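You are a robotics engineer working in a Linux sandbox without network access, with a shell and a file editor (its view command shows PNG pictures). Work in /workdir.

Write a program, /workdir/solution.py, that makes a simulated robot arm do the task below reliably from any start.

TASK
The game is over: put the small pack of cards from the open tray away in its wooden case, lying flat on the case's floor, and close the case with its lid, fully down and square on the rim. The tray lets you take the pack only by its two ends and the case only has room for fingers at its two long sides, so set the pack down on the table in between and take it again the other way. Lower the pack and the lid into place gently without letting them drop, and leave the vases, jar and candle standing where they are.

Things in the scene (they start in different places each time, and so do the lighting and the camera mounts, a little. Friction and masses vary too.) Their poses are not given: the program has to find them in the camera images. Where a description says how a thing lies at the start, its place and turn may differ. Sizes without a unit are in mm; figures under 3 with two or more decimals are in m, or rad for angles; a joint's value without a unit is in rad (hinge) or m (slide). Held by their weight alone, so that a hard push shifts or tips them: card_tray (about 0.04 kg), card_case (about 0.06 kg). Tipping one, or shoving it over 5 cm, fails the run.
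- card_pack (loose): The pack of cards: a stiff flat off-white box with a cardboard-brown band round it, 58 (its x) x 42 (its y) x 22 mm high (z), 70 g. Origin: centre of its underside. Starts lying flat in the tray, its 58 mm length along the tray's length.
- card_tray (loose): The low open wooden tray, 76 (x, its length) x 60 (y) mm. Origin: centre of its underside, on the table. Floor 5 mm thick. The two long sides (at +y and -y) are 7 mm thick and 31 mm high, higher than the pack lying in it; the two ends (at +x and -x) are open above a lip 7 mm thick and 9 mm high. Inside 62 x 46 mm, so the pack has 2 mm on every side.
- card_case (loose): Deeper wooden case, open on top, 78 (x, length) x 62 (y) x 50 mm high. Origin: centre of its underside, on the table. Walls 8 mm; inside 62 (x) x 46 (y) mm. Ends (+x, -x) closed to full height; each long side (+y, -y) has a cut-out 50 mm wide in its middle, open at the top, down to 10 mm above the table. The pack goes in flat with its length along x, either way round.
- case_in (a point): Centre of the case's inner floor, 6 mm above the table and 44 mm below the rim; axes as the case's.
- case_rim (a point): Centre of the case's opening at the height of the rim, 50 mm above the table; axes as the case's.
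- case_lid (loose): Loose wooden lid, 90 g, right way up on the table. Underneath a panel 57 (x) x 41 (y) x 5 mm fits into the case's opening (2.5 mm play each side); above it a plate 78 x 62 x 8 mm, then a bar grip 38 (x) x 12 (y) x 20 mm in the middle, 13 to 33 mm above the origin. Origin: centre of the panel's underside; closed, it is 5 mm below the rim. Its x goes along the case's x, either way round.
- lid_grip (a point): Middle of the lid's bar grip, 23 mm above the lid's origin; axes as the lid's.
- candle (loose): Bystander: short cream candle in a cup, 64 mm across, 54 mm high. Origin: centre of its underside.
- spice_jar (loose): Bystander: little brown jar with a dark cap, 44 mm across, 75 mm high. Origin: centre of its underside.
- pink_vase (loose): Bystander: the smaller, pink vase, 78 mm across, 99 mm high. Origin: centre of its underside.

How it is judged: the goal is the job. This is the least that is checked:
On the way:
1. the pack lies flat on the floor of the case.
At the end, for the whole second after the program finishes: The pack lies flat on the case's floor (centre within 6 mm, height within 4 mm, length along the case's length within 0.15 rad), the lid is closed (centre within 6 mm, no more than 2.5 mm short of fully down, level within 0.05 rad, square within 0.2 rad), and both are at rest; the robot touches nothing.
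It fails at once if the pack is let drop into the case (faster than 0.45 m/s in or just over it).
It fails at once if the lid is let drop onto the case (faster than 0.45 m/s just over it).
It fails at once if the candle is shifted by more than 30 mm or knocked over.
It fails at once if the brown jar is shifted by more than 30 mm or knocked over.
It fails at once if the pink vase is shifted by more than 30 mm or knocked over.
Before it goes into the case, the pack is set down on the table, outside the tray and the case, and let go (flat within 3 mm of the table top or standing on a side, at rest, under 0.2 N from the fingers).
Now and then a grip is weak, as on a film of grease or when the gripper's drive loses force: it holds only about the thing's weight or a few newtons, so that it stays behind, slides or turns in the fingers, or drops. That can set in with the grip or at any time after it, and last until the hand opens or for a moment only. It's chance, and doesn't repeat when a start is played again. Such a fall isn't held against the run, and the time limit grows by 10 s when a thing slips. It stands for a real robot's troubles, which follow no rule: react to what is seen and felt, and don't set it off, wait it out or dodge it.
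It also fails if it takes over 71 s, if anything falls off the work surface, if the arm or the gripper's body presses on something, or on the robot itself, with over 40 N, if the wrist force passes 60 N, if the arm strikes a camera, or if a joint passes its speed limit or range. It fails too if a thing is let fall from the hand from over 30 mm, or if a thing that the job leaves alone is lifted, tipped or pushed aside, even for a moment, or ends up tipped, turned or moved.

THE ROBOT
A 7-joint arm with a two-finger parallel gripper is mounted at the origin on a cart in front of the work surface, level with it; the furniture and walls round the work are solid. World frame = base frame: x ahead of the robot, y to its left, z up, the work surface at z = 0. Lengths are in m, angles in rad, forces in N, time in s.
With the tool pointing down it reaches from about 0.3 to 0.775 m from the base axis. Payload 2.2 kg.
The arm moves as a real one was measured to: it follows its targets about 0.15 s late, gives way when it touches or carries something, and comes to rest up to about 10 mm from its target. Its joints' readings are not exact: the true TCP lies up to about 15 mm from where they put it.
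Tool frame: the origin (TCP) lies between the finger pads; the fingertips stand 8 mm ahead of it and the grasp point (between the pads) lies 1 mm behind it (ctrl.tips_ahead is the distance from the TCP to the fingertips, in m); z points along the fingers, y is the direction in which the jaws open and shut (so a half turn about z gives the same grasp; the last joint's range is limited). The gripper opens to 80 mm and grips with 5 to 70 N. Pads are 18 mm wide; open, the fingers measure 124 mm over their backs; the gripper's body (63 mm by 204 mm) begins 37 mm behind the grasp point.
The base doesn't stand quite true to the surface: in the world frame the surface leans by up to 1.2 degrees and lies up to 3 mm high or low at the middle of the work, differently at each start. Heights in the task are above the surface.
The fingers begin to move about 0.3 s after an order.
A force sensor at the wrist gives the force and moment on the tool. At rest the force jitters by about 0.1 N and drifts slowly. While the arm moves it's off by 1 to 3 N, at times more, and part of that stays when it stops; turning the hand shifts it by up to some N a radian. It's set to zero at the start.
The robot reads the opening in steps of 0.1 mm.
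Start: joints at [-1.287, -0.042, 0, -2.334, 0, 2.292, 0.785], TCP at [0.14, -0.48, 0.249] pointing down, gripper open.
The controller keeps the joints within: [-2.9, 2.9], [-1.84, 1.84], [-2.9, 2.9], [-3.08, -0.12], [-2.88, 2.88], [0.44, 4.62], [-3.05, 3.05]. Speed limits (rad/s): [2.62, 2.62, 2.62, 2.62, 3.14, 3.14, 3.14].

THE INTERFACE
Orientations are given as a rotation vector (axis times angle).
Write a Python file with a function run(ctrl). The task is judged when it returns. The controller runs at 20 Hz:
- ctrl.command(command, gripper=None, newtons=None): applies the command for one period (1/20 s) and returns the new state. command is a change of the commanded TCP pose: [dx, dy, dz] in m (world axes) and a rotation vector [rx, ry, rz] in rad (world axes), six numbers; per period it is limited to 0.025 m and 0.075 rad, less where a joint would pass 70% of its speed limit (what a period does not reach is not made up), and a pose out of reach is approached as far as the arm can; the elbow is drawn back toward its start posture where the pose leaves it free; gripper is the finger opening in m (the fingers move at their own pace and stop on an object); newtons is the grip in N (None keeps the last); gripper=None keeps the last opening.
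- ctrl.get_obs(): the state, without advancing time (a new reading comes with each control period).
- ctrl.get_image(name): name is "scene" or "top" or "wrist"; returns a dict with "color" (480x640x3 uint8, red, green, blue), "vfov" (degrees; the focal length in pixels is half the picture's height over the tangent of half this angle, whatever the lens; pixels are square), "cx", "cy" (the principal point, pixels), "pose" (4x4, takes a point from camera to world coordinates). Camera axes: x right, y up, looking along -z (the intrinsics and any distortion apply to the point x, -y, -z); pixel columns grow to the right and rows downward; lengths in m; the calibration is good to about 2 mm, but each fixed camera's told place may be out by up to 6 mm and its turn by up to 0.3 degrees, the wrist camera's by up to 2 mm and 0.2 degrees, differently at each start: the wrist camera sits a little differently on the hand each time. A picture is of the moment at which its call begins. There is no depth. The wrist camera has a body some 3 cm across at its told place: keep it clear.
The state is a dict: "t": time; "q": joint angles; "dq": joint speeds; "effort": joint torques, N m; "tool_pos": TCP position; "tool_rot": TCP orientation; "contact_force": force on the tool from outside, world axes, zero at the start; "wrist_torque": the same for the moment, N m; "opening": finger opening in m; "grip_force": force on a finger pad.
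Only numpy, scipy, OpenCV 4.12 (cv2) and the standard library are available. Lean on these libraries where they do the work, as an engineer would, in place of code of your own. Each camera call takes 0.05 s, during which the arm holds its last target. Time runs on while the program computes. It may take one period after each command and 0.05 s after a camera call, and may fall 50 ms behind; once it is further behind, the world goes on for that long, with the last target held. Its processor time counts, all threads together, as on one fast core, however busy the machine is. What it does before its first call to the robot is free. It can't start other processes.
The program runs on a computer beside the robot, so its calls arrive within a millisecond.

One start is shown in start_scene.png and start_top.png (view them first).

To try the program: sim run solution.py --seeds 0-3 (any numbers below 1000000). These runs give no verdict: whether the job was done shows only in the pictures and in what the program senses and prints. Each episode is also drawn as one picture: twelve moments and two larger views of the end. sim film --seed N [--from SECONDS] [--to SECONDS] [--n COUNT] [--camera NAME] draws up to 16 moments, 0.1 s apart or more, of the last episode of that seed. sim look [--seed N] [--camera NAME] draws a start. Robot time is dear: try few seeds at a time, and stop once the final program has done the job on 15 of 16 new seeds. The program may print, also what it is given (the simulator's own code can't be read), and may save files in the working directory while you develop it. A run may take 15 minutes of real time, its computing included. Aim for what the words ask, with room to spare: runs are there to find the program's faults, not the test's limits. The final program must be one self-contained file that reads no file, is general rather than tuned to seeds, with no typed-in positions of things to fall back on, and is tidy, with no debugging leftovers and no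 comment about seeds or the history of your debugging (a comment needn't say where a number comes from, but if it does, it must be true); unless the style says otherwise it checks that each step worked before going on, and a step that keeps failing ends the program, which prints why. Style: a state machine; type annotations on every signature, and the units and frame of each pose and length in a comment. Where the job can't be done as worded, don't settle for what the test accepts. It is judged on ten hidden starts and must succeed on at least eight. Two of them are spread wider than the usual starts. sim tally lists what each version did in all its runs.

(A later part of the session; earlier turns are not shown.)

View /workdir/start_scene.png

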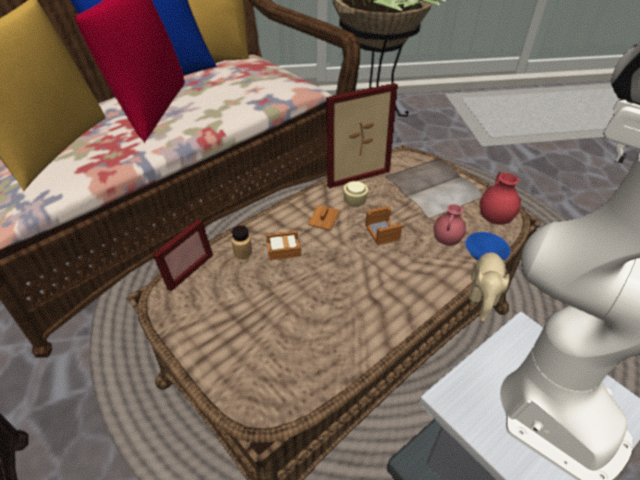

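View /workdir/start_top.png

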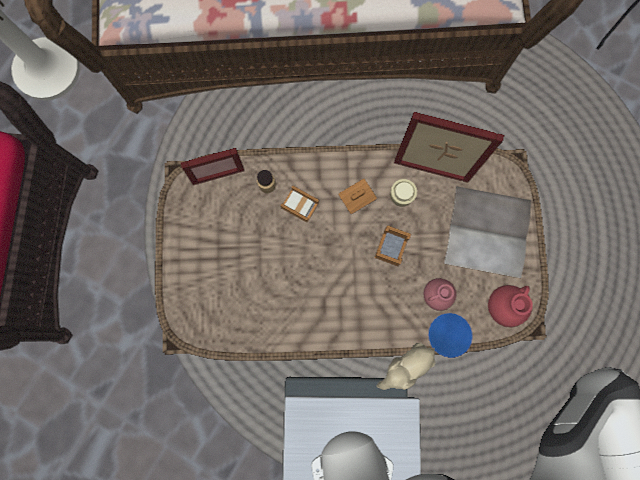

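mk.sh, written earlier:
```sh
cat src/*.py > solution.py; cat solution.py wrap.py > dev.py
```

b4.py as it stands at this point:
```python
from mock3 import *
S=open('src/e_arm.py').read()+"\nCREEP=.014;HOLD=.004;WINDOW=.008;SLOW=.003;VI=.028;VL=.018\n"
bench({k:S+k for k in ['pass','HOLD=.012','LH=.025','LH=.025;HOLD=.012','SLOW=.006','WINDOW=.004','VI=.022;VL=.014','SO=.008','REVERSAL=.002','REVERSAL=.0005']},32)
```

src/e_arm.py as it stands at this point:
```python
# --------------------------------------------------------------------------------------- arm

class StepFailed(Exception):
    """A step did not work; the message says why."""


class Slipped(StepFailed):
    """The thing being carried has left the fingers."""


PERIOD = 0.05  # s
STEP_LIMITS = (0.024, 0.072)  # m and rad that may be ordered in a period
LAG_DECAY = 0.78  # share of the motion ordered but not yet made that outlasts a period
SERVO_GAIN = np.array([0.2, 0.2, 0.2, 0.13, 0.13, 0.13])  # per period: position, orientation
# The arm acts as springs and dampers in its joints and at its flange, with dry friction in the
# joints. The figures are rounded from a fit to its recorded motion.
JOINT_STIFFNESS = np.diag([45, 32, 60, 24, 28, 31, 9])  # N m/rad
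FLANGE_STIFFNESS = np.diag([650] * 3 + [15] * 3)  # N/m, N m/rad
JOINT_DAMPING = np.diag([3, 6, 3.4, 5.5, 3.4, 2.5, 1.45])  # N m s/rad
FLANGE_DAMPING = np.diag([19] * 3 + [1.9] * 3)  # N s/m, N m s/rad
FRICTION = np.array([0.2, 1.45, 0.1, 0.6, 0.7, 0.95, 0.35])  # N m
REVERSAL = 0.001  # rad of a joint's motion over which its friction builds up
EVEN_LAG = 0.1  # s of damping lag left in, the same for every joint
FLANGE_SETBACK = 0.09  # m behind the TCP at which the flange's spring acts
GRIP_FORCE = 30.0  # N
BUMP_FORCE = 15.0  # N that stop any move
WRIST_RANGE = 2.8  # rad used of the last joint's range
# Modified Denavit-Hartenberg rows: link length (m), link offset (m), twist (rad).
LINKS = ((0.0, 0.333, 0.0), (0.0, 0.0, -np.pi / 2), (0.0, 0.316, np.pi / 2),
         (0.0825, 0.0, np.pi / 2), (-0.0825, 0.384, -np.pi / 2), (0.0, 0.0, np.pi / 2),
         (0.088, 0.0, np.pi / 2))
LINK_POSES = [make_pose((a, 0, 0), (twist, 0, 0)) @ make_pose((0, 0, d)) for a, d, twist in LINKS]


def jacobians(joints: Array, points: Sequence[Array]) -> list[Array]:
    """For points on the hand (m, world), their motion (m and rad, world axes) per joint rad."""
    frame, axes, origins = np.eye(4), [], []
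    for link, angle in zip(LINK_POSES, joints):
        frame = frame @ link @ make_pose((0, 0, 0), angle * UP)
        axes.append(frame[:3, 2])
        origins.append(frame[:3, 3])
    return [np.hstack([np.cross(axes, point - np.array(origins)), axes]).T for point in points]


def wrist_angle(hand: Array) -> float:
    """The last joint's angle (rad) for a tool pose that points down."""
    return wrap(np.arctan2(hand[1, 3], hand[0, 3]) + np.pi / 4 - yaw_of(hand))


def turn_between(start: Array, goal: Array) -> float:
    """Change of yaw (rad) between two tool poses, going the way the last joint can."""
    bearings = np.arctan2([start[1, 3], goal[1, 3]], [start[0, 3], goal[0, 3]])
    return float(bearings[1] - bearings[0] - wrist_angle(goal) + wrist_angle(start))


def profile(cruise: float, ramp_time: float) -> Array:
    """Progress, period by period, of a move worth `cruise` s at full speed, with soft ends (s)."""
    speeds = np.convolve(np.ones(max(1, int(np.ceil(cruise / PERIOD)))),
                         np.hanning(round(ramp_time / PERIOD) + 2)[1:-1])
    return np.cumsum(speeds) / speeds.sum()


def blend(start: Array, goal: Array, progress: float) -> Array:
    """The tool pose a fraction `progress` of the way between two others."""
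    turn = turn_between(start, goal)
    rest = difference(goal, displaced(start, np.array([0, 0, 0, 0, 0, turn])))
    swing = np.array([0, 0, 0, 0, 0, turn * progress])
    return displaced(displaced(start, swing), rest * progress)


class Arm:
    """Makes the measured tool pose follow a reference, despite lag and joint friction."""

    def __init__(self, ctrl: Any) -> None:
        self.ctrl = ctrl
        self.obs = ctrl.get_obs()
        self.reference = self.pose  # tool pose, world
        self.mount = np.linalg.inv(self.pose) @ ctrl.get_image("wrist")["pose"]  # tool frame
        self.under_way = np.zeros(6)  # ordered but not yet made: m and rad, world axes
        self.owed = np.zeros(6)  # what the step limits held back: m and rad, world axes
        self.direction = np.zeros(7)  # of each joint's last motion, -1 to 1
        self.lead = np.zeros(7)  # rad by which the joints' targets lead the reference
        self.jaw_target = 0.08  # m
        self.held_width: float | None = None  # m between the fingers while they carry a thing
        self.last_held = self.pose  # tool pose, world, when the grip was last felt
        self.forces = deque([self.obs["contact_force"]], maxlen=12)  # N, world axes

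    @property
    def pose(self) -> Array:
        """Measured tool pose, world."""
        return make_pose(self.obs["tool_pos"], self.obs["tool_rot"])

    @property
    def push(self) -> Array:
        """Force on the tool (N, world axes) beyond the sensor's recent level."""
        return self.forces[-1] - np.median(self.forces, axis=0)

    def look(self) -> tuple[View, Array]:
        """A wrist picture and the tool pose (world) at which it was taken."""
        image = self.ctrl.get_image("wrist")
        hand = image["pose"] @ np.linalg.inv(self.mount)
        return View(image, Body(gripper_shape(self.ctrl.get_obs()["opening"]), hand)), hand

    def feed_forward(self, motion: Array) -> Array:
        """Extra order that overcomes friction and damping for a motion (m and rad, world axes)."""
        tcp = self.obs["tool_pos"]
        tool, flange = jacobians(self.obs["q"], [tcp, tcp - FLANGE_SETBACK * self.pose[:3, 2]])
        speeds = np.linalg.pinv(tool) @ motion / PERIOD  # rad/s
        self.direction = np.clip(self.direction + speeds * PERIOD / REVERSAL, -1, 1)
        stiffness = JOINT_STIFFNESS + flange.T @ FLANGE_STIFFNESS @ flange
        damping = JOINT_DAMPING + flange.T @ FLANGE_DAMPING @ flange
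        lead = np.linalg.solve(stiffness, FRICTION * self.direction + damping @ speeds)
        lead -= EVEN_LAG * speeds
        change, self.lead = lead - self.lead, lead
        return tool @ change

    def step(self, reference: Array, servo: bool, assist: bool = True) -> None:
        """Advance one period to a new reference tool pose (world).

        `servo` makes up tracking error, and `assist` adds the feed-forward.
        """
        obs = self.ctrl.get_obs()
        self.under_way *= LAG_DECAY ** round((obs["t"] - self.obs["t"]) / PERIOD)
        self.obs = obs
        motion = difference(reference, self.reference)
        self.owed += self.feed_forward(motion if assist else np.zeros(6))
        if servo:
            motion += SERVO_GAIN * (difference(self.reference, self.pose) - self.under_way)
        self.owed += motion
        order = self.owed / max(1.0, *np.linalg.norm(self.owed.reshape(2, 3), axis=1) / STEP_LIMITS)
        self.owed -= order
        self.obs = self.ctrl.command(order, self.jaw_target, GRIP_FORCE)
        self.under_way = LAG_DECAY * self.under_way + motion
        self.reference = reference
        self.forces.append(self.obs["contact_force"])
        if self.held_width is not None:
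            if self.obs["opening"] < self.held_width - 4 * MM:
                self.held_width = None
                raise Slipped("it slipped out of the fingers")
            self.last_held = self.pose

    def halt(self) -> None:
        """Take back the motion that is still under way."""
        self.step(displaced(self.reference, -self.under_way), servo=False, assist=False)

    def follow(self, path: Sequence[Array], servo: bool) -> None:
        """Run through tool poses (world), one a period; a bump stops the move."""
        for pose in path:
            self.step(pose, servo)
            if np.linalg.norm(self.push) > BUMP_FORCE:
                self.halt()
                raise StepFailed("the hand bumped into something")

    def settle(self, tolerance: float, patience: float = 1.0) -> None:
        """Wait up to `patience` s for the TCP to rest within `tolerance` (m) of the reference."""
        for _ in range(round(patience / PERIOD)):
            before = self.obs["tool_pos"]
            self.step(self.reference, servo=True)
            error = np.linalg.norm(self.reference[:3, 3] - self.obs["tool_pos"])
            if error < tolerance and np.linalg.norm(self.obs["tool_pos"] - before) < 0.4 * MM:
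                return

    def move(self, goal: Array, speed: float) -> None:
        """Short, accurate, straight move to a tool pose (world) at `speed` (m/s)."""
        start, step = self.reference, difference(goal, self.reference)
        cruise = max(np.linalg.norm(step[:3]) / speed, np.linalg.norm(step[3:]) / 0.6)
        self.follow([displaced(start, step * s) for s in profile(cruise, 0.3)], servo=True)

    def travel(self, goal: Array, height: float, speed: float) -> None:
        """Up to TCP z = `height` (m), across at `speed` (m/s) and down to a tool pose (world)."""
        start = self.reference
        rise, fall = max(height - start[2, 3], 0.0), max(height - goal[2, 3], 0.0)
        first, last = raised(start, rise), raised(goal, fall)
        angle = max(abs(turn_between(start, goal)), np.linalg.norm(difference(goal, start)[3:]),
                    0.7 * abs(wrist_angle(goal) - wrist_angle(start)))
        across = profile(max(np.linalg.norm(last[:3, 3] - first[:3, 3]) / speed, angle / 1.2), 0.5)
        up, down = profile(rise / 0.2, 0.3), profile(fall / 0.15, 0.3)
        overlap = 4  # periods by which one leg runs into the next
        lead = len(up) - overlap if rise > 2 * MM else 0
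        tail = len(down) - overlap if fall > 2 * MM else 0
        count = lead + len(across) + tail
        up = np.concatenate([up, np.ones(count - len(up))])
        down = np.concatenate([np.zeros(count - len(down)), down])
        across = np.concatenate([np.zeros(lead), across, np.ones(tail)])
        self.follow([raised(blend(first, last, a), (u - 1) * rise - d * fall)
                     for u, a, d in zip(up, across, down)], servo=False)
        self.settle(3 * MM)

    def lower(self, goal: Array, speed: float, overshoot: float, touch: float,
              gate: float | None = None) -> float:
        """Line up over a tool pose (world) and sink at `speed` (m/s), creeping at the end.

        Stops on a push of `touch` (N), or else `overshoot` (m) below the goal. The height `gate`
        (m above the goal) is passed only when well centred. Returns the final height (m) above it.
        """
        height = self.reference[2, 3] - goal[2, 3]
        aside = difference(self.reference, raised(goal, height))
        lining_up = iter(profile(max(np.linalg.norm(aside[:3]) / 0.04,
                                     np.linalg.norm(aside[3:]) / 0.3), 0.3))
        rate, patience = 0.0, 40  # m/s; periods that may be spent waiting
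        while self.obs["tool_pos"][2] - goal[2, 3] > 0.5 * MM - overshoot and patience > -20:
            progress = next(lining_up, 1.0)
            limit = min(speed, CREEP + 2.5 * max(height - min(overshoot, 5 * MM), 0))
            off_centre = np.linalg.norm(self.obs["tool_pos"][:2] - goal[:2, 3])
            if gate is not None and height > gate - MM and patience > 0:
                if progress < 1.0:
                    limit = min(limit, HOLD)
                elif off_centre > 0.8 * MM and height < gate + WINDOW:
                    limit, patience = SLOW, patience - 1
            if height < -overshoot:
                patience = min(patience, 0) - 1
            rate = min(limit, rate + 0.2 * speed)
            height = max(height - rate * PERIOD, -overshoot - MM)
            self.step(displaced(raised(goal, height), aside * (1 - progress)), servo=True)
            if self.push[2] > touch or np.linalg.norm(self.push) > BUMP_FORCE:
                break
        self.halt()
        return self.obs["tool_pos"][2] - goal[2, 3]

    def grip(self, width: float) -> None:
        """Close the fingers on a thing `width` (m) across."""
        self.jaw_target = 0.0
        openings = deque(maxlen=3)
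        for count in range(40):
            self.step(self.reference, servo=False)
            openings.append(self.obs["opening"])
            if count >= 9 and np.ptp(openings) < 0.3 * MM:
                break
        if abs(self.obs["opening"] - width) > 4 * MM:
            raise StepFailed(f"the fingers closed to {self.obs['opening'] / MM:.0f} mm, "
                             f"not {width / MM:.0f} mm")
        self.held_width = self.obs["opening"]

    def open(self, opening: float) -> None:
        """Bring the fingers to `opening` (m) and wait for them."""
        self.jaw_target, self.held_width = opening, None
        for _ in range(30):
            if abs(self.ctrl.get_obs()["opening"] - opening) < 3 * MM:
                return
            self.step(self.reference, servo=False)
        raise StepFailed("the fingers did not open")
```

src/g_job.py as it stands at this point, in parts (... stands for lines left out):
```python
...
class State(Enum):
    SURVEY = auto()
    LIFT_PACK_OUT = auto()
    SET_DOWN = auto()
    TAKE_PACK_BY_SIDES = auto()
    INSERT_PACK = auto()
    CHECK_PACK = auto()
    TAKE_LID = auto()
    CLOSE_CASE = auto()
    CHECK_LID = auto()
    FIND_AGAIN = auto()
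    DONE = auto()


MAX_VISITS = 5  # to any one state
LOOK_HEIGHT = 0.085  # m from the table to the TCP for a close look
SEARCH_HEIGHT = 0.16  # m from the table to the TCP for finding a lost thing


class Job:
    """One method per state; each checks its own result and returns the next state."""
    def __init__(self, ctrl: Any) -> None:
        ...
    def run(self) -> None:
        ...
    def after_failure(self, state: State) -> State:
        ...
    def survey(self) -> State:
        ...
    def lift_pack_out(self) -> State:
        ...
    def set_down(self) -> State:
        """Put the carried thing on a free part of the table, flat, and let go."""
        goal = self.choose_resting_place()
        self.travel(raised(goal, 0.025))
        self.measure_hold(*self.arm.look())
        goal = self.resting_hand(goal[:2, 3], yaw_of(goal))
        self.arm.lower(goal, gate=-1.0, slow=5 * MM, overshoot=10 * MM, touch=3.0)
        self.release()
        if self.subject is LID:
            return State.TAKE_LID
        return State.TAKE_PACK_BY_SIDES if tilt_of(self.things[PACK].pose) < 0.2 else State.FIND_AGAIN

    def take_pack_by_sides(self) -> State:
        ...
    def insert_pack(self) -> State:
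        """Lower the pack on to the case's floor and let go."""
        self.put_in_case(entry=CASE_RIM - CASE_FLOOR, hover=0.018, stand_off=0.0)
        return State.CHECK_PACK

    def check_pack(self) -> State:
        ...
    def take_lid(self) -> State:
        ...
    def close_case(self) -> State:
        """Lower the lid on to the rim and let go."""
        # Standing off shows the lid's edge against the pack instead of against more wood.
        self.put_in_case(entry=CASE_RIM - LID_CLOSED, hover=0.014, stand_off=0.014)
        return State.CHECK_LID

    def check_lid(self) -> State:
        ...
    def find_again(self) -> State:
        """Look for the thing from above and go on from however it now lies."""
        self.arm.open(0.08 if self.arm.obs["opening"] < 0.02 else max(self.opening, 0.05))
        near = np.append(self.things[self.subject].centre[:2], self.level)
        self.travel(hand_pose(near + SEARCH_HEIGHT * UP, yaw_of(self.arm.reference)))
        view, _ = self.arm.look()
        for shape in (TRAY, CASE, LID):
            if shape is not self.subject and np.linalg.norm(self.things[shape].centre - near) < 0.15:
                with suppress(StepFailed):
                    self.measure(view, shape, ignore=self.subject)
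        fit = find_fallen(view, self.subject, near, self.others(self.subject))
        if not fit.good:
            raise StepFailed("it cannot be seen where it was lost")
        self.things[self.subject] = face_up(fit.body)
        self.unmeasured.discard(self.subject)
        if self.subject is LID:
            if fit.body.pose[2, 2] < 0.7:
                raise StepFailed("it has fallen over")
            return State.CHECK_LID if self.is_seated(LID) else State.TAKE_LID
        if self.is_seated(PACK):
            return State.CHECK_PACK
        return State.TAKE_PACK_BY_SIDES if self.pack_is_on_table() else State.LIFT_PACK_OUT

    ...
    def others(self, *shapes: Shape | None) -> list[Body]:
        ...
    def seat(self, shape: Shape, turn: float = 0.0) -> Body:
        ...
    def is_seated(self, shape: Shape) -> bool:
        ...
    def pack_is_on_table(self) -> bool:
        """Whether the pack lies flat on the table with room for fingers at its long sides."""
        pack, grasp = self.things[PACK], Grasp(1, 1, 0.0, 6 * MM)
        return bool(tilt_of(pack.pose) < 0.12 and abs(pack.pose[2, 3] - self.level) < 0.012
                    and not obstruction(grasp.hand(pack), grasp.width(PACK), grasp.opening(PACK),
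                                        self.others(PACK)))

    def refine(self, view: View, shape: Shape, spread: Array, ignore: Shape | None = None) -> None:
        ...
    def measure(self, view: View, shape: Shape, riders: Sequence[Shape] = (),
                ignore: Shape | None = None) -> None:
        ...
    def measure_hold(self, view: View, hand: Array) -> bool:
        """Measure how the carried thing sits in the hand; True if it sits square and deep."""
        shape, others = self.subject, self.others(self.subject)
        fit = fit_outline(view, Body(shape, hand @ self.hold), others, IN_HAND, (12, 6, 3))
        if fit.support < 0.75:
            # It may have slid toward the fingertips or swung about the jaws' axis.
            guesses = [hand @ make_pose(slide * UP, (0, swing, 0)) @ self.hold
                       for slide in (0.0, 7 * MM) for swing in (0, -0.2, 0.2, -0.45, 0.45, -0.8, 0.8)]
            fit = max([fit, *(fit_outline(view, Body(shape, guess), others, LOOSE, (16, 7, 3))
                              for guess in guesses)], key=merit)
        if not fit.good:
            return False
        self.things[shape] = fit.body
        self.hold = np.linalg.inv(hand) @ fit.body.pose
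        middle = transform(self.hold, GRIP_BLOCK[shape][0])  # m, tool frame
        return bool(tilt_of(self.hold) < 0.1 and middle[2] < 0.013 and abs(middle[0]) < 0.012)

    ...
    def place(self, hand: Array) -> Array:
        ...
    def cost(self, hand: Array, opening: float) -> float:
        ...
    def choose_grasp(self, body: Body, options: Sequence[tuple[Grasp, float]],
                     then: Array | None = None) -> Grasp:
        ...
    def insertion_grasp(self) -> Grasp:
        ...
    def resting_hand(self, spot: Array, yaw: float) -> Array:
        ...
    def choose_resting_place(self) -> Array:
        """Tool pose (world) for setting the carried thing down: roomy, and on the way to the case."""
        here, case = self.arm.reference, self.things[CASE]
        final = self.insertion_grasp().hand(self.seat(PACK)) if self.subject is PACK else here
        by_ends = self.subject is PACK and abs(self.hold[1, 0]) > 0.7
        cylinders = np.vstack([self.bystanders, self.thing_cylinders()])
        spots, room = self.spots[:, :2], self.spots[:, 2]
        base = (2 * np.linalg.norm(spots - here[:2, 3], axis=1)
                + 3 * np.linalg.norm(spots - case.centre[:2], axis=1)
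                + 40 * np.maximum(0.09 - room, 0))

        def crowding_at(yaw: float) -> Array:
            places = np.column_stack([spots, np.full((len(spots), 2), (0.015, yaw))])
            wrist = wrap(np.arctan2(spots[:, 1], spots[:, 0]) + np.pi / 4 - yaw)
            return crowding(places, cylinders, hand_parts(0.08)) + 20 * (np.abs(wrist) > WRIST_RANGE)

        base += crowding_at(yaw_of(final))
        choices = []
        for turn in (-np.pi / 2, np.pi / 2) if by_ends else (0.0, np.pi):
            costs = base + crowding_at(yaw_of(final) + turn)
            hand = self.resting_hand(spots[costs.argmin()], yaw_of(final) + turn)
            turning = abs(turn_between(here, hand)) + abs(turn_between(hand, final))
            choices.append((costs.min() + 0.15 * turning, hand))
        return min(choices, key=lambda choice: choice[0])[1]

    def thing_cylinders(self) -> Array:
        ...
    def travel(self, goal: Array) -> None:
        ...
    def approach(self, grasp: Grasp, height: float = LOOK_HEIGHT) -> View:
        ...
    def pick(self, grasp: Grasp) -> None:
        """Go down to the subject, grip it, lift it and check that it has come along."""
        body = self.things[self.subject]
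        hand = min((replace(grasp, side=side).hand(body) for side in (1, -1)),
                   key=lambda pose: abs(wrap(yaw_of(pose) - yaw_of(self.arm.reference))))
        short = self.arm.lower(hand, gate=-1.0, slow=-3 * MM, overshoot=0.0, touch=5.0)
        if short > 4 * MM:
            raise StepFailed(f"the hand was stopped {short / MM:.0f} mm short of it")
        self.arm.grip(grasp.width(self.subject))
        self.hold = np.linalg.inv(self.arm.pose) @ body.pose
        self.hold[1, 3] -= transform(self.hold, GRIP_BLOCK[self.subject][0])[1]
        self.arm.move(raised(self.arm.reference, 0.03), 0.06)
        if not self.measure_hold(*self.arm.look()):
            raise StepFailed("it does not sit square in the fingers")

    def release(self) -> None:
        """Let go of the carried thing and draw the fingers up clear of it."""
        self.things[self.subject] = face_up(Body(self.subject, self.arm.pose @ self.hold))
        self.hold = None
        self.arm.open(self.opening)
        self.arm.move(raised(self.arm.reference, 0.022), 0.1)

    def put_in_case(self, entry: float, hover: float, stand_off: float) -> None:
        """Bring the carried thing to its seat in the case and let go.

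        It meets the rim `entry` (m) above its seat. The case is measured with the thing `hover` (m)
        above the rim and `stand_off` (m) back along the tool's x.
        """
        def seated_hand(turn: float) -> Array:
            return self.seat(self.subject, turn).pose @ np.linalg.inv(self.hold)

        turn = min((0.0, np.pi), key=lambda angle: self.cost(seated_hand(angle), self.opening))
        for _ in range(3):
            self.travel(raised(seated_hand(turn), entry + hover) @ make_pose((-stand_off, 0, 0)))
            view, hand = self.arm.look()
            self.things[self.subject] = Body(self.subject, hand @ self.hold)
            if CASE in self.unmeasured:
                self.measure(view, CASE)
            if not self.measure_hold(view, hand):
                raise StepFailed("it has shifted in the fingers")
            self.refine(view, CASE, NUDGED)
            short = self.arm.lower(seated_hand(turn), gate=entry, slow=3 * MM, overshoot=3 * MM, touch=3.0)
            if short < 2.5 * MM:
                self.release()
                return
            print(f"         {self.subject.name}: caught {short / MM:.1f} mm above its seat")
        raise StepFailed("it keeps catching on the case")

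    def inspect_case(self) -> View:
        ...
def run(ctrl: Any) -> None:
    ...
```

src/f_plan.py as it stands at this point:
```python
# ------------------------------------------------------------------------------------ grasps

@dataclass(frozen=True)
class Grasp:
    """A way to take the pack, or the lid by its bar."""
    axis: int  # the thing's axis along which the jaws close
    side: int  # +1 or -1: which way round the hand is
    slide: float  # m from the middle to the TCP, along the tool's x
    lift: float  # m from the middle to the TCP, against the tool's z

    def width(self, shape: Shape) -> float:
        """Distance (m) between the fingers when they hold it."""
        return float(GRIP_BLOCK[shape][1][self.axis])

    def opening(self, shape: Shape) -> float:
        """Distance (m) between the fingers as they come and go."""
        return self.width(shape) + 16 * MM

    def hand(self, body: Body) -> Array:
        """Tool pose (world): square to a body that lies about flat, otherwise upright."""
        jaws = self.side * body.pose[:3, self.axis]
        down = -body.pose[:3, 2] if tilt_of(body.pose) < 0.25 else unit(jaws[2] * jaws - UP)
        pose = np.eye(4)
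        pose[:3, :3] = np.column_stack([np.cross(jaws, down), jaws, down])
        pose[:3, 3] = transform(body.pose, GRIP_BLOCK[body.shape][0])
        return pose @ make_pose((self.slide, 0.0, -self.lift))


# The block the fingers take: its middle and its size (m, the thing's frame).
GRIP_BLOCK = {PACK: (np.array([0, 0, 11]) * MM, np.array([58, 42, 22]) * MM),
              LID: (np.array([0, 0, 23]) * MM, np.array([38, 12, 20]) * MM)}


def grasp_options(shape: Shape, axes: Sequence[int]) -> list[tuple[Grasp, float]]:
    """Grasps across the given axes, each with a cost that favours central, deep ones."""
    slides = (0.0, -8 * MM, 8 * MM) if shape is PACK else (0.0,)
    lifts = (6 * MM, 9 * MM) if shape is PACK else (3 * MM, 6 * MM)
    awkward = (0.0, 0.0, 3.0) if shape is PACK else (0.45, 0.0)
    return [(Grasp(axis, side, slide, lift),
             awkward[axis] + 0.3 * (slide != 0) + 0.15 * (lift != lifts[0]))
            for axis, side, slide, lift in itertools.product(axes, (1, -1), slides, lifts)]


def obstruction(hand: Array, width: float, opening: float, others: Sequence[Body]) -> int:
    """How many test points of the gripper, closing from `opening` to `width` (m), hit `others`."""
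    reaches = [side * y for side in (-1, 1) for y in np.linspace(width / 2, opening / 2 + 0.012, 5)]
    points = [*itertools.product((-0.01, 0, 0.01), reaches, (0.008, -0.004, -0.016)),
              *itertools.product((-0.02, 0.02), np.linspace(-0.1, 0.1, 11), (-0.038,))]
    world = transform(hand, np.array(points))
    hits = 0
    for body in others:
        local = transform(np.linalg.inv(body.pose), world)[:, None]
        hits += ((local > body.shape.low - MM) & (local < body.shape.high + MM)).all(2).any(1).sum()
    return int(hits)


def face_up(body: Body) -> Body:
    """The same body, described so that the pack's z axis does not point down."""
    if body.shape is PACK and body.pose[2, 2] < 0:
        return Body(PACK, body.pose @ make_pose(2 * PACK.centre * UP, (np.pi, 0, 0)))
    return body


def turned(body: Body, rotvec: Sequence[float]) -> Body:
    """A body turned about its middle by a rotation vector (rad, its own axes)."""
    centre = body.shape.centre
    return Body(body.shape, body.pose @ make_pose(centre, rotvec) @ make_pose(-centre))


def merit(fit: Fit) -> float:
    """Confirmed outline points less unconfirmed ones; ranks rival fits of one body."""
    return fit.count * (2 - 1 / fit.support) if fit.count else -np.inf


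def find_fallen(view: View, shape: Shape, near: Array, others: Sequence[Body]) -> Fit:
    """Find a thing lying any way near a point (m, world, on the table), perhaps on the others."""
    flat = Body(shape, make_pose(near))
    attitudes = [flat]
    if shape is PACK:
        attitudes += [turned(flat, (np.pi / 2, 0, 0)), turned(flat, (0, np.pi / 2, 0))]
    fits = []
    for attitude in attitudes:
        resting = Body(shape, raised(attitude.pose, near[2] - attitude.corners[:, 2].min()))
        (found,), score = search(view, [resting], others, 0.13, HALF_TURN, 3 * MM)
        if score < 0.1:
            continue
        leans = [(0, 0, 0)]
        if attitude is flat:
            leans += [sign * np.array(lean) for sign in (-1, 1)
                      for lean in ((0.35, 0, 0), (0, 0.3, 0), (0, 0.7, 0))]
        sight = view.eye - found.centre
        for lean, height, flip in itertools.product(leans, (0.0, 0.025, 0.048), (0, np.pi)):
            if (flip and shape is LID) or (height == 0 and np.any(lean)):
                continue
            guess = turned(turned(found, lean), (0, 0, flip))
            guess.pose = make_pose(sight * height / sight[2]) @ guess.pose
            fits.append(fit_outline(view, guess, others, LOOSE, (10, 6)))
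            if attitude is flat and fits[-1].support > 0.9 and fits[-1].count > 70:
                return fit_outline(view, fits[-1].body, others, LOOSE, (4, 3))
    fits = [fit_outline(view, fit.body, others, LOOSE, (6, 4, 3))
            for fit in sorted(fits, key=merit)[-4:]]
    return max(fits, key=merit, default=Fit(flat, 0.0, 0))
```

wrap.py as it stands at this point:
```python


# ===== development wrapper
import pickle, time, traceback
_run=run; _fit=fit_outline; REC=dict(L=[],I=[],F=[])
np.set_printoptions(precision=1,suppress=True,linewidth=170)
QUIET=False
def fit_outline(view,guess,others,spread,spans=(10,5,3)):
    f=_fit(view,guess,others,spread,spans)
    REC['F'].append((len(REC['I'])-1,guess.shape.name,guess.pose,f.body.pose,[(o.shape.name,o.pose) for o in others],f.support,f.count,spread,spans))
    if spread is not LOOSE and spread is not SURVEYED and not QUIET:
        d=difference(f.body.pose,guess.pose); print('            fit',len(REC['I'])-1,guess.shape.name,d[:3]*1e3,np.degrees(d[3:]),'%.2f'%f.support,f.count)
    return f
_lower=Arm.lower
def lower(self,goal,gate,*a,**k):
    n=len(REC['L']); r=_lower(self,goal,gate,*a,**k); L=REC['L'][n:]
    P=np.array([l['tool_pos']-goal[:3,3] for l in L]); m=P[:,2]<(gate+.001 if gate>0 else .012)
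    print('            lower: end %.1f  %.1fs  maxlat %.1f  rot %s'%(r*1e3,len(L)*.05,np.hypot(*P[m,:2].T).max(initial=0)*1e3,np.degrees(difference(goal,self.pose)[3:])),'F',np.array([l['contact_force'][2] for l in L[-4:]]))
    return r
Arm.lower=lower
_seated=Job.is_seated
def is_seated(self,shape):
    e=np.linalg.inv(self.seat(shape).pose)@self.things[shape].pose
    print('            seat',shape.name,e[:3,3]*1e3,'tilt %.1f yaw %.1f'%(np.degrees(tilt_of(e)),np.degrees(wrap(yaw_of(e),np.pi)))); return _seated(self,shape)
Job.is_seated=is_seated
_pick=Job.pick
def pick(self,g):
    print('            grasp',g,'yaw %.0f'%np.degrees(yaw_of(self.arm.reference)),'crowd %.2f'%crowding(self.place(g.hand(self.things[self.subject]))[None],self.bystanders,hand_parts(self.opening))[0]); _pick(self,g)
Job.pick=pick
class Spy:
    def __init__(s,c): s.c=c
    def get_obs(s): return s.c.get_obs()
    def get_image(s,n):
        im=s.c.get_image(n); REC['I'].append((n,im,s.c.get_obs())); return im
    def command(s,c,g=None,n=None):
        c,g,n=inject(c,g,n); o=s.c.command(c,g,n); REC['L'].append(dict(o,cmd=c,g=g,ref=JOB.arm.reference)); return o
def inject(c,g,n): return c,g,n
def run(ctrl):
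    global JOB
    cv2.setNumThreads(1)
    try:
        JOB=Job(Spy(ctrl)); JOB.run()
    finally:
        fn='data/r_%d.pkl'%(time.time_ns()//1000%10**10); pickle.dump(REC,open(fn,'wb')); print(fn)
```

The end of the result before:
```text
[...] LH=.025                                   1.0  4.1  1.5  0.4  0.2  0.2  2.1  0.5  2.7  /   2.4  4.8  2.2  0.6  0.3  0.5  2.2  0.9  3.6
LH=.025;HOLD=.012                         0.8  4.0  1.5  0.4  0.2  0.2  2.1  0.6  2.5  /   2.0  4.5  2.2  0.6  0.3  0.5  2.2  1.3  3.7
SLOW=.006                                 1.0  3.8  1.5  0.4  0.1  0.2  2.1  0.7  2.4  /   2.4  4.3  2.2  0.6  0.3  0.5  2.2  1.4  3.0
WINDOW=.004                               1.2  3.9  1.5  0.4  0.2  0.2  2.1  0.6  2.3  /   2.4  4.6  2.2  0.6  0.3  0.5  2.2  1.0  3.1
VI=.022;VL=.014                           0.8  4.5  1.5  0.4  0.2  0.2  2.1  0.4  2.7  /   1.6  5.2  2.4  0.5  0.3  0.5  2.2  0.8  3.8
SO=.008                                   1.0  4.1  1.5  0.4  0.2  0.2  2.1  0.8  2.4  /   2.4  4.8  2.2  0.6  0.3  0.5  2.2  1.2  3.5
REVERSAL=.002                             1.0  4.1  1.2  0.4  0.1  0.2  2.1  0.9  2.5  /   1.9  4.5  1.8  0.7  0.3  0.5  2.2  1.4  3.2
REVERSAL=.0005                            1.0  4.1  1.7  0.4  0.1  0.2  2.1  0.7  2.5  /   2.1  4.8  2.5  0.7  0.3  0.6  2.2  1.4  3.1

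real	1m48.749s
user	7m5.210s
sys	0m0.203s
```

```bash
cd /workdir; python3 - <<'E'
s=open('src/e_arm.py').read()
a=s.index("        Stops on a push"); b=s.index("    def grip(")
s=s[:a]+'''        Stops on a push of `touch` (N), or else `overshoot` (m) below the goal. It slows above the
        height `gate` (m above the goal) until it is well centred. Returns how high (m) it ended.
        """
        height = self.reference[2, 3] - goal[2, 3]
        aside = difference(self.reference, raised(goal, height))
        lining_up = iter(profile(max(np.linalg.norm(aside[:3]) / 0.04,
                                     np.linalg.norm(aside[3:]) / 0.3), 0.3))
        rate, patience = 0.0, 20  # m/s; periods allowed for catching up at the end
        while self.obs["tool_pos"][2] - goal[2, 3] > 0.5 * MM - overshoot and patience:
            progress = next(lining_up, 1.0)
            limit = min(speed, 0.014 + 2.5 * max(height - min(overshoot, 5 * MM), 0))
            if gate is not None and height > gate - MM:
                off_centre = np.linalg.norm(self.obs["tool_pos"][:2] - goal[:2, 3])
                if off_centre > 0.8 * MM and height < gate + 7 * MM:
                    limit = 0.005
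                elif progress < 1.0:
                    limit = 0.012
            rate = min(limit, rate + 0.2 * speed)
            height = max(height - rate * PERIOD, -overshoot - MM)
            patience -= height < -overshoot
            self.step(displaced(raised(goal, height), aside * (1 - progress)), servo=True)
            if self.push[2] > touch or np.linalg.norm(self.push) > BUMP_FORCE:
                break
        self.halt()
        return self.obs["tool_pos"][2] - goal[2, 3]

'''+s[b:]
s=s.replace("REVERSAL = 0.001","REVERSAL = 0.002")
s=s.replace('''    def look(self)''','''    @property
    def grip_is_weak(self) -> bool:
        """Whether the fingers press with much less than the force asked for."""
        return self.obs["grip_force"] < GRIP_FORCE / 3

    def look(self)''')
open('src/e_arm.py','w').write(s)

s=open('src/g_job.py').read()
s=s.replace("self.arm.lower(goal, gate=-1.0, slow=5 * MM, overshoot=10 * MM, touch=3.0)","self.arm.lower(goal, speed=0.035, overshoot=15 * MM, touch=3.0)")
s=s.replace("self.arm.lower(hand, gate=-1.0, slow=-3 * MM, overshoot=0.0, touch=5.0)","self.arm.lower(hand, speed=0.07, overshoot=0.0, touch=5.0)")
s=s.replace("self.arm.lower(seated_hand(turn), gate=entry, slow=3 * MM, overshoot=3 * MM, touch=3.0)","self.arm.lower(seated_hand(turn), speed, overshoot=3 * MM, touch=3.0, gate=entry)")
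s=s.replace("entry=CASE_RIM - CASE_FLOOR, hover=0.018, stand_off=0.0","entry=CASE_RIM - CASE_FLOOR, speed=0.024, stand_off=0.0").replace("hover=0.014, stand_off=0.014","speed=0.016, stand_off=0.012")
s=s.replace("entry: float, hover: float, stand_off: float","entry: float, speed: float, stand_off: float").replace("entry + hover)","entry + 0.02)")
s=s.replace('''It meets the rim `entry` (m) above its seat. The case is measured with the thing `hover` (m)
        above the rim and `stand_off` (m) back along the tool's x.''','''It meets the rim `entry` (m) above its seat and goes in at `speed` (m/s). The case is first
        measured with the thing a little above the rim and `stand_off` (m) back along the tool's x.''')
s=s.replace('''            raise StepFailed("it does not sit square in the fingers")
''','''            raise StepFailed("it does not sit square in the fingers")
        if self.arm.grip_is_weak:
            self.arm.lower(hand, speed=0.05, overshoot=0.0, touch=3.0)
            self.release()
            raise StepFailed("the grip is too weak to carry it, so it was put back")
''')
s=s.replace("tilt_of(self.hold) < 0.1 and middle[2] < 0.013 and abs(middle[0]) < 0.012","tilt_of(self.hold) < 0.14 and middle[2] < 0.0145 and abs(middle[0]) < 0.012")
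s=s.replace('''        self.travel(hand_pose(near + SEARCH_HEIGHT * UP, yaw_of(self.arm.reference)))
''','''        widening = 0.06 * min(self.vain_searches, 3)  # m
        self.vain_searches += 1
        self.travel(hand_pose(near + (SEARCH_HEIGHT + widening) * UP, yaw_of(self.arm.reference)))
''').replace("find_fallen(view, self.subject, near, self.others(self.subject))","find_fallen(view, self.subject, near, 0.12 + widening, self.others(self.subject))")
s=s.replace('''        self.things[self.subject] = face_up(fit.body)
''','''        self.vain_searches = 0
        self.things[self.subject] = face_up(fit.body)
''').replace('''let it go

''','''let it go
        self.vain_searches = 0  # in a row; each makes the next one wider

''',1).replace("MAX_VISITS = 5","MAX_VISITS = 6")
s=s.replace("Grasp(1, 1, 0.0, 6 * MM)","Grasp(1, 1, 0.0, -6 * MM)").replace('''on the table with room for fingers at its long sides."""''','''on the table, nothing beside or under its long sides."""''')
s=s.replace('''        spots, room = self.spots[:, :2], self.spots[:, 2]
''','''        spots = self.spots[:, :2]
        apart = np.linalg.norm(spots[:, None] - cylinders[:, :2], axis=2) - cylinders[:, 2]
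        room = np.minimum(self.spots[:, 2], apart.min(1))
''')
open('src/g_job.py','w').write(s)
s=open('src/f_plan.py').read()
s=s.replace('''def find_fallen(view: View, shape: Shape, near: Array, others: Sequence[Body]) -> Fit:
    """Find a thing lying any way near a point (m, world, on the table), perhaps on the others."""''','''def find_fallen(view: View, shape: Shape, near: Array, radius: float,
                others: Sequence[Body]) -> Fit:
    """Find a thing lying any way, perhaps on the others, within `radius` (m) of `near` (m, world)."""''').replace("others, 0.13, HALF","others, radius, HALF")
s=s.replace('''            fits.append(fit_outline(view, guess, others, LOOSE, (10, 6)))
            if attitude is flat and fits[-1].support > 0.9 and fits[-1].count > 70:
                return fit_outline(view, fits[-1].body, others, LOOSE, (4, 3))
''','''            if height == 0:
                fit = fit_outline(view, guess, others, ROUGH)
                if attitude is flat and fit.support > 0.9 and fit.count > 70:
                    return fit
            fits.append(fit_outline(view, guess, others, LOOSE, (10, 6)))
''')
open('src/f_plan.py','w').write(s)
w=open('wrap.py').read()
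w=w.replace("def lower(self,goal,gate,*a,**k):\n    n=len(REC['L']); r=_lower(self,goal,gate,*a,**k);","def lower(self,goal,*a,**k):\n    gate=k.get('gate',-1); n=len(REC['L']); r=_lower(self,goal,*a,**k);")
w=w.replace("pickle.dump(REC,open(fn,'wb')); print(fn)","pickle.dump(REC,open(fn,'wb')); print(fn,'weak at',[round(b['t'],1) for a,b in zip(REC['L'],REC['L'][1:]) if a['grip_force']>20>=b['grip_force'] and b['g']==0])")
open('wrap.py','w').write(w)
E
sh mk.sh; sim run dev.py --seeds 1-4
```

```text
seed 1: stopped at 81.00 s: out of time (81.0 s, 0.88 s of it while the program computed)
  peaks (forces smoothed over 0.04 s; joint_speed as a share of its limit): {'wrist_N': 8.49, 'joint_speed': 0.47}
  printed:
      0.1 s  SURVEY
      0.6 s  LIFT_PACK_OUT
                fit 2 tray [2.  1.6 4.5] [-0.3  0.2  0.4] 0.84 163
                fit 2 pack [-0.3 -1.2  0.2] [ 0.  -0.  -0.2] 0.98 86
                grasp Grasp(axis=0, side=1, slide=0.0, lift=0.006) yaw 17 crowd 0.00
                lower: end 0.3  2.1s  maxlat 2.6  rot [-0.  -0.1  0. ] F [0.3 0.  0.1 0.1]
                fit 3 pack [-1.   0.8  0.5] [0.1 0.  0. ] 0.77 51
      8.4 s  SET_DOWN
                fit 4 pack [-0.1  0.  -0.1] [-0.   0.1 -0. ] 0.97 75
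                lower: end -6.7  2.1s  maxlat 4.2  rot [ 0.1  0.3 -0.1] F [2.4 1.1 5.6 8.6]
     14.4 s  TAKE_PACK_BY_SIDES
                fit 5 pack [-5.4  2.2  6.8] [-0.4  0.1  0.2] 0.97 128
                grasp Grasp(axis=1, side=1, slide=0.0, lift=0.006) yaw 175 crowd 0.00
                lower: end 0.4  1.8s  maxlat 1.0  rot [0.2 0.1 0.4] F [0.4 0.2 0.2 0.3]
                fit 6 pack [-0.5 -1.1  0.3] [ 0.  -0.5 -0.2] 1.00 49
     19.7 s  INSERT_PACK
                fit 7 case [ 1.7 -1.5 -0.7] [-0.8 -0.  -4.4] 0.96 120
                fit 7 pack [-0.1 -0.  -0.1] [-0.1  0.3 -0.1] 1.00 37
                fit 7 case [-0. -0.  0.] [-0.  0. -0.] 0.96 122
                lower: end 1.0  3.7s  maxlat 0.9  rot [0.1 0.1 0. ] F [-0.7 -0.8  6.2  0.6]
     26.8 s  CHECK_PACK
                fit 8 case [ 0.2 -0.   0.7] [-0.1 -0.1 -0.1] 0.99 231
                fit 8 pack [-2.7 -0.4  4.2] [-0.8  2.3 -0.6] 0.95 74
                seat pack [-2.4 -0.8  4.5] tilt 2.5 yaw -0.5
             pack: it does not lie flat on the case's floor
     28.6 s  FIND_AGAIN
                fit 9 case [ 0.2  0.2 -0.2] [-0.1 -0.1 -0.1] 0.68 204
                fit 9 pack [-7.5  1.5 15.1] [-1.3  3.6 -4.4] 0.95 76
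                seat pack [-3.7 -0.4  8.7] tilt 3.9 yaw -0.4
     30.3 s  LIFT_PACK_OUT
                grasp Grasp(axis=1, side=1, slide=0.0, lift=0.006) yaw 176 crowd 0.00
                lower: end 0.1  2.2s  maxlat 1.1  rot [-0. -0.  0.] F [0.1 0.4 0.  0.2]
                fit 11 pack [ 1.9 -1.  -3.6] [ 1.  -1.   0.3] 0.97 28
     35.5 s  SET_DOWN
                fit 12 pack [ 0.5 -0.2 -0.1] [-0.3 -1.  -0.1] 1.00 49
                lower: end 0.3  1.5s  maxlat 4.9  rot [0.1 0.1 0.3] F [-0.5 -0.3  8.4  4.9]
     40.6 s  TAKE_PACK_BY_SIDES
                fit 13 pack [ 0.6 -0.5 -0.3] [-1.2 -0.   0. ] 0.97 128
                grasp Grasp(axis=1, side=1, slide=0.0, lift=0.006) yaw 176 crowd 0.00
                lower: end 0.1  1.4s  maxlat 2.6  rot [ 0.  -0.1  0.5] F [0.2 0.4 0.3 0.2]
                fit 14 pack [-0.6 -1.2  0.2] [-0.1 -0.3 -0.5] 1.00 49
     45.2 s  INSERT_PACK
                fit 15 pack [-0.1  0.  -0. ] [-0.   0.1  0. ] 0.95 35
                fit 15 case [-0.3  0.9 -0.3] [ 0.1  0.2 -0.1] 0.99 143
                lower: end 0.7  4.4s  maxlat 0.6  rot [-0.   0.1  0. ] F [2.1 2.6 3.5 4. ]
     52.8 s  CHECK_PACK
                fit 16 case [ 0.5 -0.2  0.5] [-0.1 -0.1 -0. ] 1.00 222
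                fit 16 pack [-2.3 -0.5  3.6] [-0.9  1.9 -0.6] 0.97 76
                seat pack [-2.  -0.5  3.7] tilt 2.1 yaw -0.6
             pack: it does not lie flat on the case's floor
     54.0 s  FIND_AGAIN
                fit 17 case [ 0.3  0.2 -0.3] [-0.1 -0.1 -0.1] 0.71 206
                fit 17 pack [-7.4  1.5 13. ] [-1.   2.9 -4.5] 0.97 78
                seat pack [-3.3  0.   7.6] tilt 3.2 yaw -0.3
     55.6 s  LIFT_PACK_OUT
                grasp Grasp(axis=1, side=1, slide=0.0, lift=0.006) yaw 176 crowd 0.00
                lower: end 0.1  2.1s  maxlat 1.0  rot [-0.  -0.1  0. ] F [0.4 0.1 0.4 0.4]
                fit 19 pack [ 1.  -1.2 -2.2] [ 0.6 -0.5  0. ] 0.96 27
     60.8 s  SET_DOWN
                fit 20 pack [ 0.3 -0.  -0. ] [-0.1 -0.6  0. ] 1.00 49
                lower: end 0.5  1.5s  maxlat 5.1  rot [0.1 0.  0.3] F [ 0.1  0.7 15.1  3.5]
     65.9 s  TAKE_PACK_BY_SIDES
                fit 21 pack [ 0.5 -0.5 -0.3] [-0.9 -0.   0.2] 0.97 128
                grasp Grasp(axis=1, side=1, slide=0.0, lift=0.006) yaw 176 crowd 0.00
                lower: end 0.1  1.5s  maxlat 1.4  rot [ 0.  -0.1  0.3] F [0.4 0.4 0.2 0.6]
                fit 22 pack [-0.5 -1.2  0.1] [-0.2 -0.1 -0.2] 1.00 49
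     70.2 s  INSERT_PACK
                fit 23 pack [-0.1  0.  -0.1] [ 0.   0.1 -0. ] 0.95 35
                fit 23 case [-0.3  1.  -0.3] [ 0.   0.3 -0.1] 0.99 143
                lower: end 0.7  4.4s  maxlat 0.5  rot [-0.1  0.1  0. ] F [0.4 2.2 3.1 3.7]
     77.8 s  CHECK_PACK
                fit 24 case [ 0.4 -0.1  0.6] [ 0.  -0.1  0. ] 0.99 223
                fit 24 pack [-1.8 -0.7  2.9] [-0.7  1.5 -0.4] 1.00 78
                seat pack [-1.5 -0.7  3. ] tilt 1.7 yaw -0.4
     79.0 s  TAKE_LID
    data/r_5377117646.pkl weak at [13.3]
seed 2: ran (57.98 s, 1.23 s of it while the program computed)
  peaks (forces smoothed over 0.04 s; joint_speed as a share of its limit): {'wrist_N': 5.67, 'joint_speed': 0.44}
  printed:
      0.1 s  SURVEY
      0.7 s  LIFT_PACK_OUT
                fit 2 tray [1.4 1.1 1.8] [-0.1 -0.9  1.2] 0.99 189
                fit 2 pack [-0.2  0.4  0.2] [ 0.1  0.  -0.1] 1.00 83
                grasp Grasp(axis=0, side=1, slide=0.0, lift=0.006) yaw 3 crowd 0.01
                lower: end 0.3  2.0s  maxlat 1.9  rot [ 0.  -0.2  0.6] F [-0.  -0.1 -0.2 -0.1]
             pack: it slipped out of the fingers
      8.0 s  FIND_AGAIN
                fit 3 tray [ 0.2 -0.  -0.3] [ 0.  -0.4 -0.3] 1.00 174
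                fit 3 pack [ 4.5 -2.   3.5] [-0.   0.   3.4] 0.53 48
                fit 3 pack [ 5.1 10.   6.5] [-0.3 -0.2  3.4] 0.99 88
                seat pack [-139.8  278.9    0.9] tilt 0.4 yaw -62.5
     10.9 s  LIFT_PACK_OUT
                grasp Grasp(axis=0, side=1, slide=0.0, lift=0.006) yaw 3 crowd 0.01
                lower: end 0.1  2.2s  maxlat 1.0  rot [ 0.2 -0.1  0.2] F [ 0.1 -0.4 -0.   0.3]
                fit 5 pack [ 1.5 -0.8 -4.1] [-0.6 -0.9  0. ] 0.51 38
     16.3 s  SET_DOWN
                fit 6 pack [-0.1 -0.1 -0.7] [ 1.5 -0.7 -0. ] 0.97 77
                lower: end 2.4  1.4s  maxlat 4.5  rot [ 0.2  0.1 -0.1] F [-0.8 -0.6 10.5  2.8]
     21.6 s  TAKE_PACK_BY_SIDES
                fit 7 pack [ 0.3  0.5 -0.8] [ 0.3 -1.1 -0.2] 0.97 128
                grasp Grasp(axis=1, side=1, slide=0.0, lift=0.006) yaw 156 crowd 0.00
                lower: end 0.5  1.7s  maxlat 1.1  rot [0.  0.  0.5] F [-0.1 -0.1 -0.2 -0.3]
             pack: it slipped out of the fingers
     26.6 s  FIND_AGAIN
                fit 8 pack [0.7 0.4 1.8] [0.2 0.5 5.5] 0.63 79
                fit 8 pack [-9.2  5.1  0.3] [-0.1 -1.   5.5] 0.97 121
                seat pack [-38.  170.5  -5.6] tilt 1.0 yaw -0.4
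     29.2 s  TAKE_PACK_BY_SIDES
                fit 9 pack [-0.9  0.1 -0.1] [ 0.4 -0.1  0.3] 0.97 128
                grasp Grasp(axis=1, side=1, slide=0.0, lift=0.006) yaw 155 crowd 0.00
                lower: end 0.3  1.7s  maxlat 3.6  rot [ 0.1 -0.2  0.3] F [ 0.1 -0.2  0.2  0. ]
                fit 10 pack [-0.2  0.5  0.1] [-0.1 -0.5 -0.1] 1.00 49
     34.0 s  INSERT_PACK
                fit 11 case [1.4 0.5 2.9] [ 0.6 -1.5  1.8] 1.00 149
                fit 11 pack [-0.  0. -0.] [ 0.1  0.  -0. ] 0.95 37
                fit 11 case [0. 0. 0.] [ 0. -0. -0.] 1.00 150
                lower: end 0.9  3.6s  maxlat 0.6  rot [0.1 0.1 0. ] F [-1.1 -0.9  9.2  0.8]
     41.0 s  CHECK_PACK
                fit 12 case [0.2 0.1 0.6] [-0.1 -0.2  0.1] 1.00 232
                fit 12 pack [-0.3  0.1  2.1] [-0.2  1.6 -0.4] 1.00 80
                seat pack [-0.1  0.1  2.4] tilt 1.7 yaw -0.5
     42.5 s  TAKE_LID
                fit 13 lid [-1.  -0.7  0.9] [ 0.4 -1.2  0.3] 1.00 104
                grasp Grasp(axis=0, side=1, slide=0.0, lift=0.003) yaw 101 crowd 0.05
                lower: end -0.0  2.1s  maxlat 2.4  rot [ 0.  -0.1 -0. ] F [ 0.  -0.2 -0.3 -0.1]
                fit 14 lid [ 0.2  1.  -0. ] [-0.1  0.  -0. ] 1.00 45
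     49.8 s  CLOSE_CASE
                fit 15 lid [ 0.  -0.1 -0.1] [ 0.1 -0.1  0.1] 0.97 31
                fit 15 case [-1.4 -1.  -0.1] [ 0.2  0.1 -0.1] 0.93 162
                lower: end -0.0  2.2s  maxlat 0.5  rot [-0.2 -0.  -0. ] F [-0.8 -1.   8.2  1.3]
     55.5 s  CHECK_LID
                fit 16 case [ 0.3 -0.6 -0.6] [-0.1 -0.  -0. ] 0.99 136
                fit 16 lid [ 0.7 -0.5  0.1] [-0.2 -0.1 -0.1] 1.00 68
                seat lid [-0.5 -0.6  0.6] tilt 0.1 yaw -0.0
     56.6 s  Done: the pack is in the case and the lid is closed.
    data/r_5352803116.pkl weak at [7.5, 26.1]
seed 3: ran (44.17 s, 0.77 s of it while the program computed)
  peaks (forces smoothed over 0.04 s; joint_speed as a share of its limit): {'wrist_N': 12.04, 'joint_speed': 0.7}
  printed:
      0.1 s  SURVEY
      0.6 s  LIFT_PACK_OUT
                fit 2 tray [-0.8  0.9 -2.9] [-0.5 -1.8  0.2] 0.99 192
                fit 2 pack [ 0.7 -0.6  0.3] [ 0.   0.  -0.2] 1.00 85
                grasp Grasp(axis=0, side=1, slide=0.0, lift=0.006) yaw 34 crowd 0.00
                lower: end 0.2  2.1s  maxlat 0.8  rot [-0.1 -0.1  0.1] F [-0.1 -0.1 -0.3 -0.3]
                fit 3 pack [ 0.7  0.1 -0.2] [ 0.1  0.4 -0. ] 0.79 55
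      7.9 s  SET_DOWN
                fit 4 pack [-0.1  0.1  0. ] [-0.1  0.1 -0. ] 0.98 79
                lower: end -1.4  1.6s  maxlat 1.6  rot [ 0.6  0.6 -0. ] F [-1.4 -1.4 18.9 11. ]
     13.1 s  TAKE_PACK_BY_SIDES
                fit 5 pack [-0.  -0.5 -0.1] [-0.1 -0.7  0.1] 0.97 128
                grasp Grasp(axis=1, side=1, slide=0.0, lift=0.009000000000000001) yaw 162 crowd 0.00
                lower: end 0.1  1.6s  maxlat 2.7  rot [0.5 0.3 0.1] F [0.1 0.1 0.1 0.1]
                fit 6 pack [-0.1  0.3 -0.1] [-0.1 -0.1 -0.3] 1.00 51
     18.6 s  INSERT_PACK
                fit 7 case [ 3.4 -1.9 -0.8] [-0.8 -0.9  1.9] 0.96 146
                fit 7 pack [-0.   0.1 -0. ] [0.  0.1 0. ] 1.00 39
                fit 7 case [ 0. -0.  0.] [-0. -0.  0.] 0.97 146
                lower: end -0.5  4.8s  maxlat 1.5  rot [-0.5  0.5  0.2] F [-0.6 -1.   2.4  0.9]
     26.7 s  CHECK_PACK
                fit 8 case [ 0.7  0.4 -0.4] [ 0.1 -0.2 -0. ] 0.99 224
                fit 8 pack [-0.3 -1.   1.4] [-0.7  0.9 -0.1] 1.00 78
                seat pack [0.5 0.1 1.3] tilt 0.7 yaw -0.2
     28.5 s  TAKE_LID
                fit 9 lid [0.3 1.8 4.2] [-0.9 -1.1  0.6] 1.00 104
                grasp Grasp(axis=1, side=-1, slide=0.0, lift=0.003) yaw 99 crowd 0.00
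                lower: end 0.3  2.1s  maxlat 2.4  rot [0.2 0.3 0. ] F [ 0.  -0.1  0.   0.2]
                fit 10 lid [0.1 1.3 0.1] [ 0.1 -0.2  0.1] 1.00 54
     34.5 s  CLOSE_CASE
                fit 11 lid [-0.1  0.1  0.1] [-0.1  0.  -0. ] 1.00 51
                fit 11 case [-0.3 -0.8 -0.3] [-0.   0.1  0.1] 0.94 128
                lower: end 0.3  3.2s  maxlat 1.3  rot [ 0.2  0.1 -0. ] F [-0.8  1.   3.5  6.6]
     41.5 s  CHECK_LID
                fit 12 case [ 0.3  0.  -0.1] [-0.   0.2 -0.3] 1.00 103
                fit 12 lid [ 0.2 -0.9  0.4] [ 0.5  0.1 -0.1] 0.98 49
                seat lid [-1.5  1.4  0.9] tilt 0.3 yaw 0.2
     42.8 s  Done: the pack is in the case and the lid is closed.
    data/r_5334720548.pkl weak at []
seed 4: ran (53.84 s, 0.89 s of it while the program computed)
  peaks (forces smoothed over 0.04 s; joint_speed as a share of its limit): {'wrist_N': 21.33, 'joint_speed': 0.39}
  printed:
      0.1 s  SURVEY
      0.6 s  LIFT_PACK_OUT
                fit 2 tray [ 1.3 -0.8  5.6] [-0.8 -0.1  1.2] 0.94 182
                fit 2 pack [-0.9  0.6  0.3] [ 0.  -0.  -0.1] 0.88 83
                grasp Grasp(axis=0, side=1, slide=0.0, lift=0.006) yaw -27 crowd 0.00
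                lower: end 0.1  2.1s  maxlat 1.9  rot [-0.  -0.1  0. ] F [0.2 0.1 0.1 0.1]
                fit 3 pack [-1.   0.2  0.2] [ 0.3 -0.   0. ] 0.79 52
      8.3 s  SET_DOWN
                fit 4 pack [-0.1  0.   0.1] [-0.1 -0.   0. ] 0.97 75
                lower: end -5.4  2.1s  maxlat 2.9  rot [-0.1  0.3  0. ] F [1.6 4.1 5.4 6.3]
             pack: the hand bumped into something
     14.2 s  FIND_AGAIN
             pack: the hand bumped into something
     14.2 s  FIND_AGAIN
                fit 5 case [-0.7  1.5 -2.1] [ 0.8 -0.2  0.5] 0.96 229
                fit 5 pack [ 0.5 -1.2  0.3] [ -1.   -0.6 -17.5] 0.96 135
                seat pack [-96.2 118.   -1.8] tilt 1.9 yaw -0.6
     16.5 s  TAKE_PACK_BY_SIDES
                fit 6 pack [-0.6  0.7 -0.3] [1.  0.2 0.2] 0.98 129
                grasp Grasp(axis=1, side=-1, slide=0.0, lift=0.006) yaw -17 crowd 0.00
                lower: end 0.3  1.9s  maxlat 5.4  rot [-0.4 -0.2 -0.7] F [0.1 0.1 0.2 0.4]
             pack: it slipped out of the fingers
     22.5 s  FIND_AGAIN
                fit 7 case [-1.2  2.9 -0.1] [-1.3 -0.2 -5. ] 1.00 87
                fit 7 pack [-1.3 -4.3  0.2] [ -0.5  -0.4 -17.1] 0.98 122
                seat pack [-94.6 118.   -5. ] tilt 0.1 yaw -1.3
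     25.2 s  TAKE_PACK_BY_SIDES
                fit 8 pack [ 0.4 -0.1 -0.3] [0.5 0.  0.1] 0.98 129
                grasp Grasp(axis=1, side=-1, slide=0.0, lift=0.006) yaw -17 crowd 0.00
                lower: end 0.3  1.8s  maxlat 5.0  rot [-0.  -0.2  0.3] F [ 0.3  0.3 -0.   0.2]
                fit 9 pack [-0.8  0.1  0. ] [ 0.2  0.2 -0.2] 1.00 63
     30.1 s  INSERT_PACK
                fit 10 pack [ 0.  -0.1 -0. ] [-0.2 -0.1  0.1] 0.98 50
                fit 10 case [1.2 2.7 2.1] [ 0.3 -0.  -0.1] 1.00 146
                lower: end 0.8  3.3s  maxlat 0.6  rot [-0.   0.   0.2] F [1.  1.6 2.7 3.2]
     36.6 s  CHECK_PACK
                fit 11 case [0.2 0.1 0.7] [ 0.1  0.1 -0.1] 0.97 235
                fit 11 pack [ 2.  -0.9  1.3] [ 0.4 -0.6 -0.1] 0.99 75
                seat pack [-2.4  0.2  1.4] tilt 0.8 yaw -0.2
     37.8 s  TAKE_LID
                fit 12 lid [ 0.7 -0.5  0.1] [-0.9 -0.3  1.1] 1.00 104
                grasp Grasp(axis=1, side=1, slide=0.0, lift=0.003) yaw -95 crowd 0.00
                lower: end 0.0  2.1s  maxlat 1.7  rot [-0.  -0.1  0. ] F [0.1 0.2 0.5 0.1]
                fit 13 lid [-0.4  0.9 -0.2] [-0.2  0.4  0.3] 1.00 52
     44.2 s  CLOSE_CASE
                fit 14 lid [-0.1  0.1 -0. ] [ 0.1 -0.  -0. ] 1.00 45
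                fit 14 case [ 0.5 -0.1 -0.9] [-0.1 -0.2  0.2] 0.95 120
                lower: end 0.5  2.6s  maxlat 0.4  rot [0.  0.  0.2] F [1.8 2.3 3.6 4.3]
     50.8 s  CHECK_LID
                fit 15 case [ 0.1 -0.1 -0. ] [ 0.  -0.1 -0.2] 1.00 103
                fit 15 lid [ 0.6 -2.   0.4] [ 0.1  0.  -0.3] 1.00 54
                seat lid [-0.9  1.2  0.9] tilt 0.1 yaw -0.3
     52.5 s  Done: the pack is in the case and the lid is closed.
    data/r_5354196984.pkl weak at [7.7, 21.9]
seed 1 drawn, picture: /workdir/pics/film_20_1.png
seed 2 drawn, picture: /workdir/pics/film_20_2.png
seed 3 drawn, picture: /workdir/pics/film_20_3.png
seed 4 drawn, picture: /workdir/pics/film_20_4.png
4 run
```

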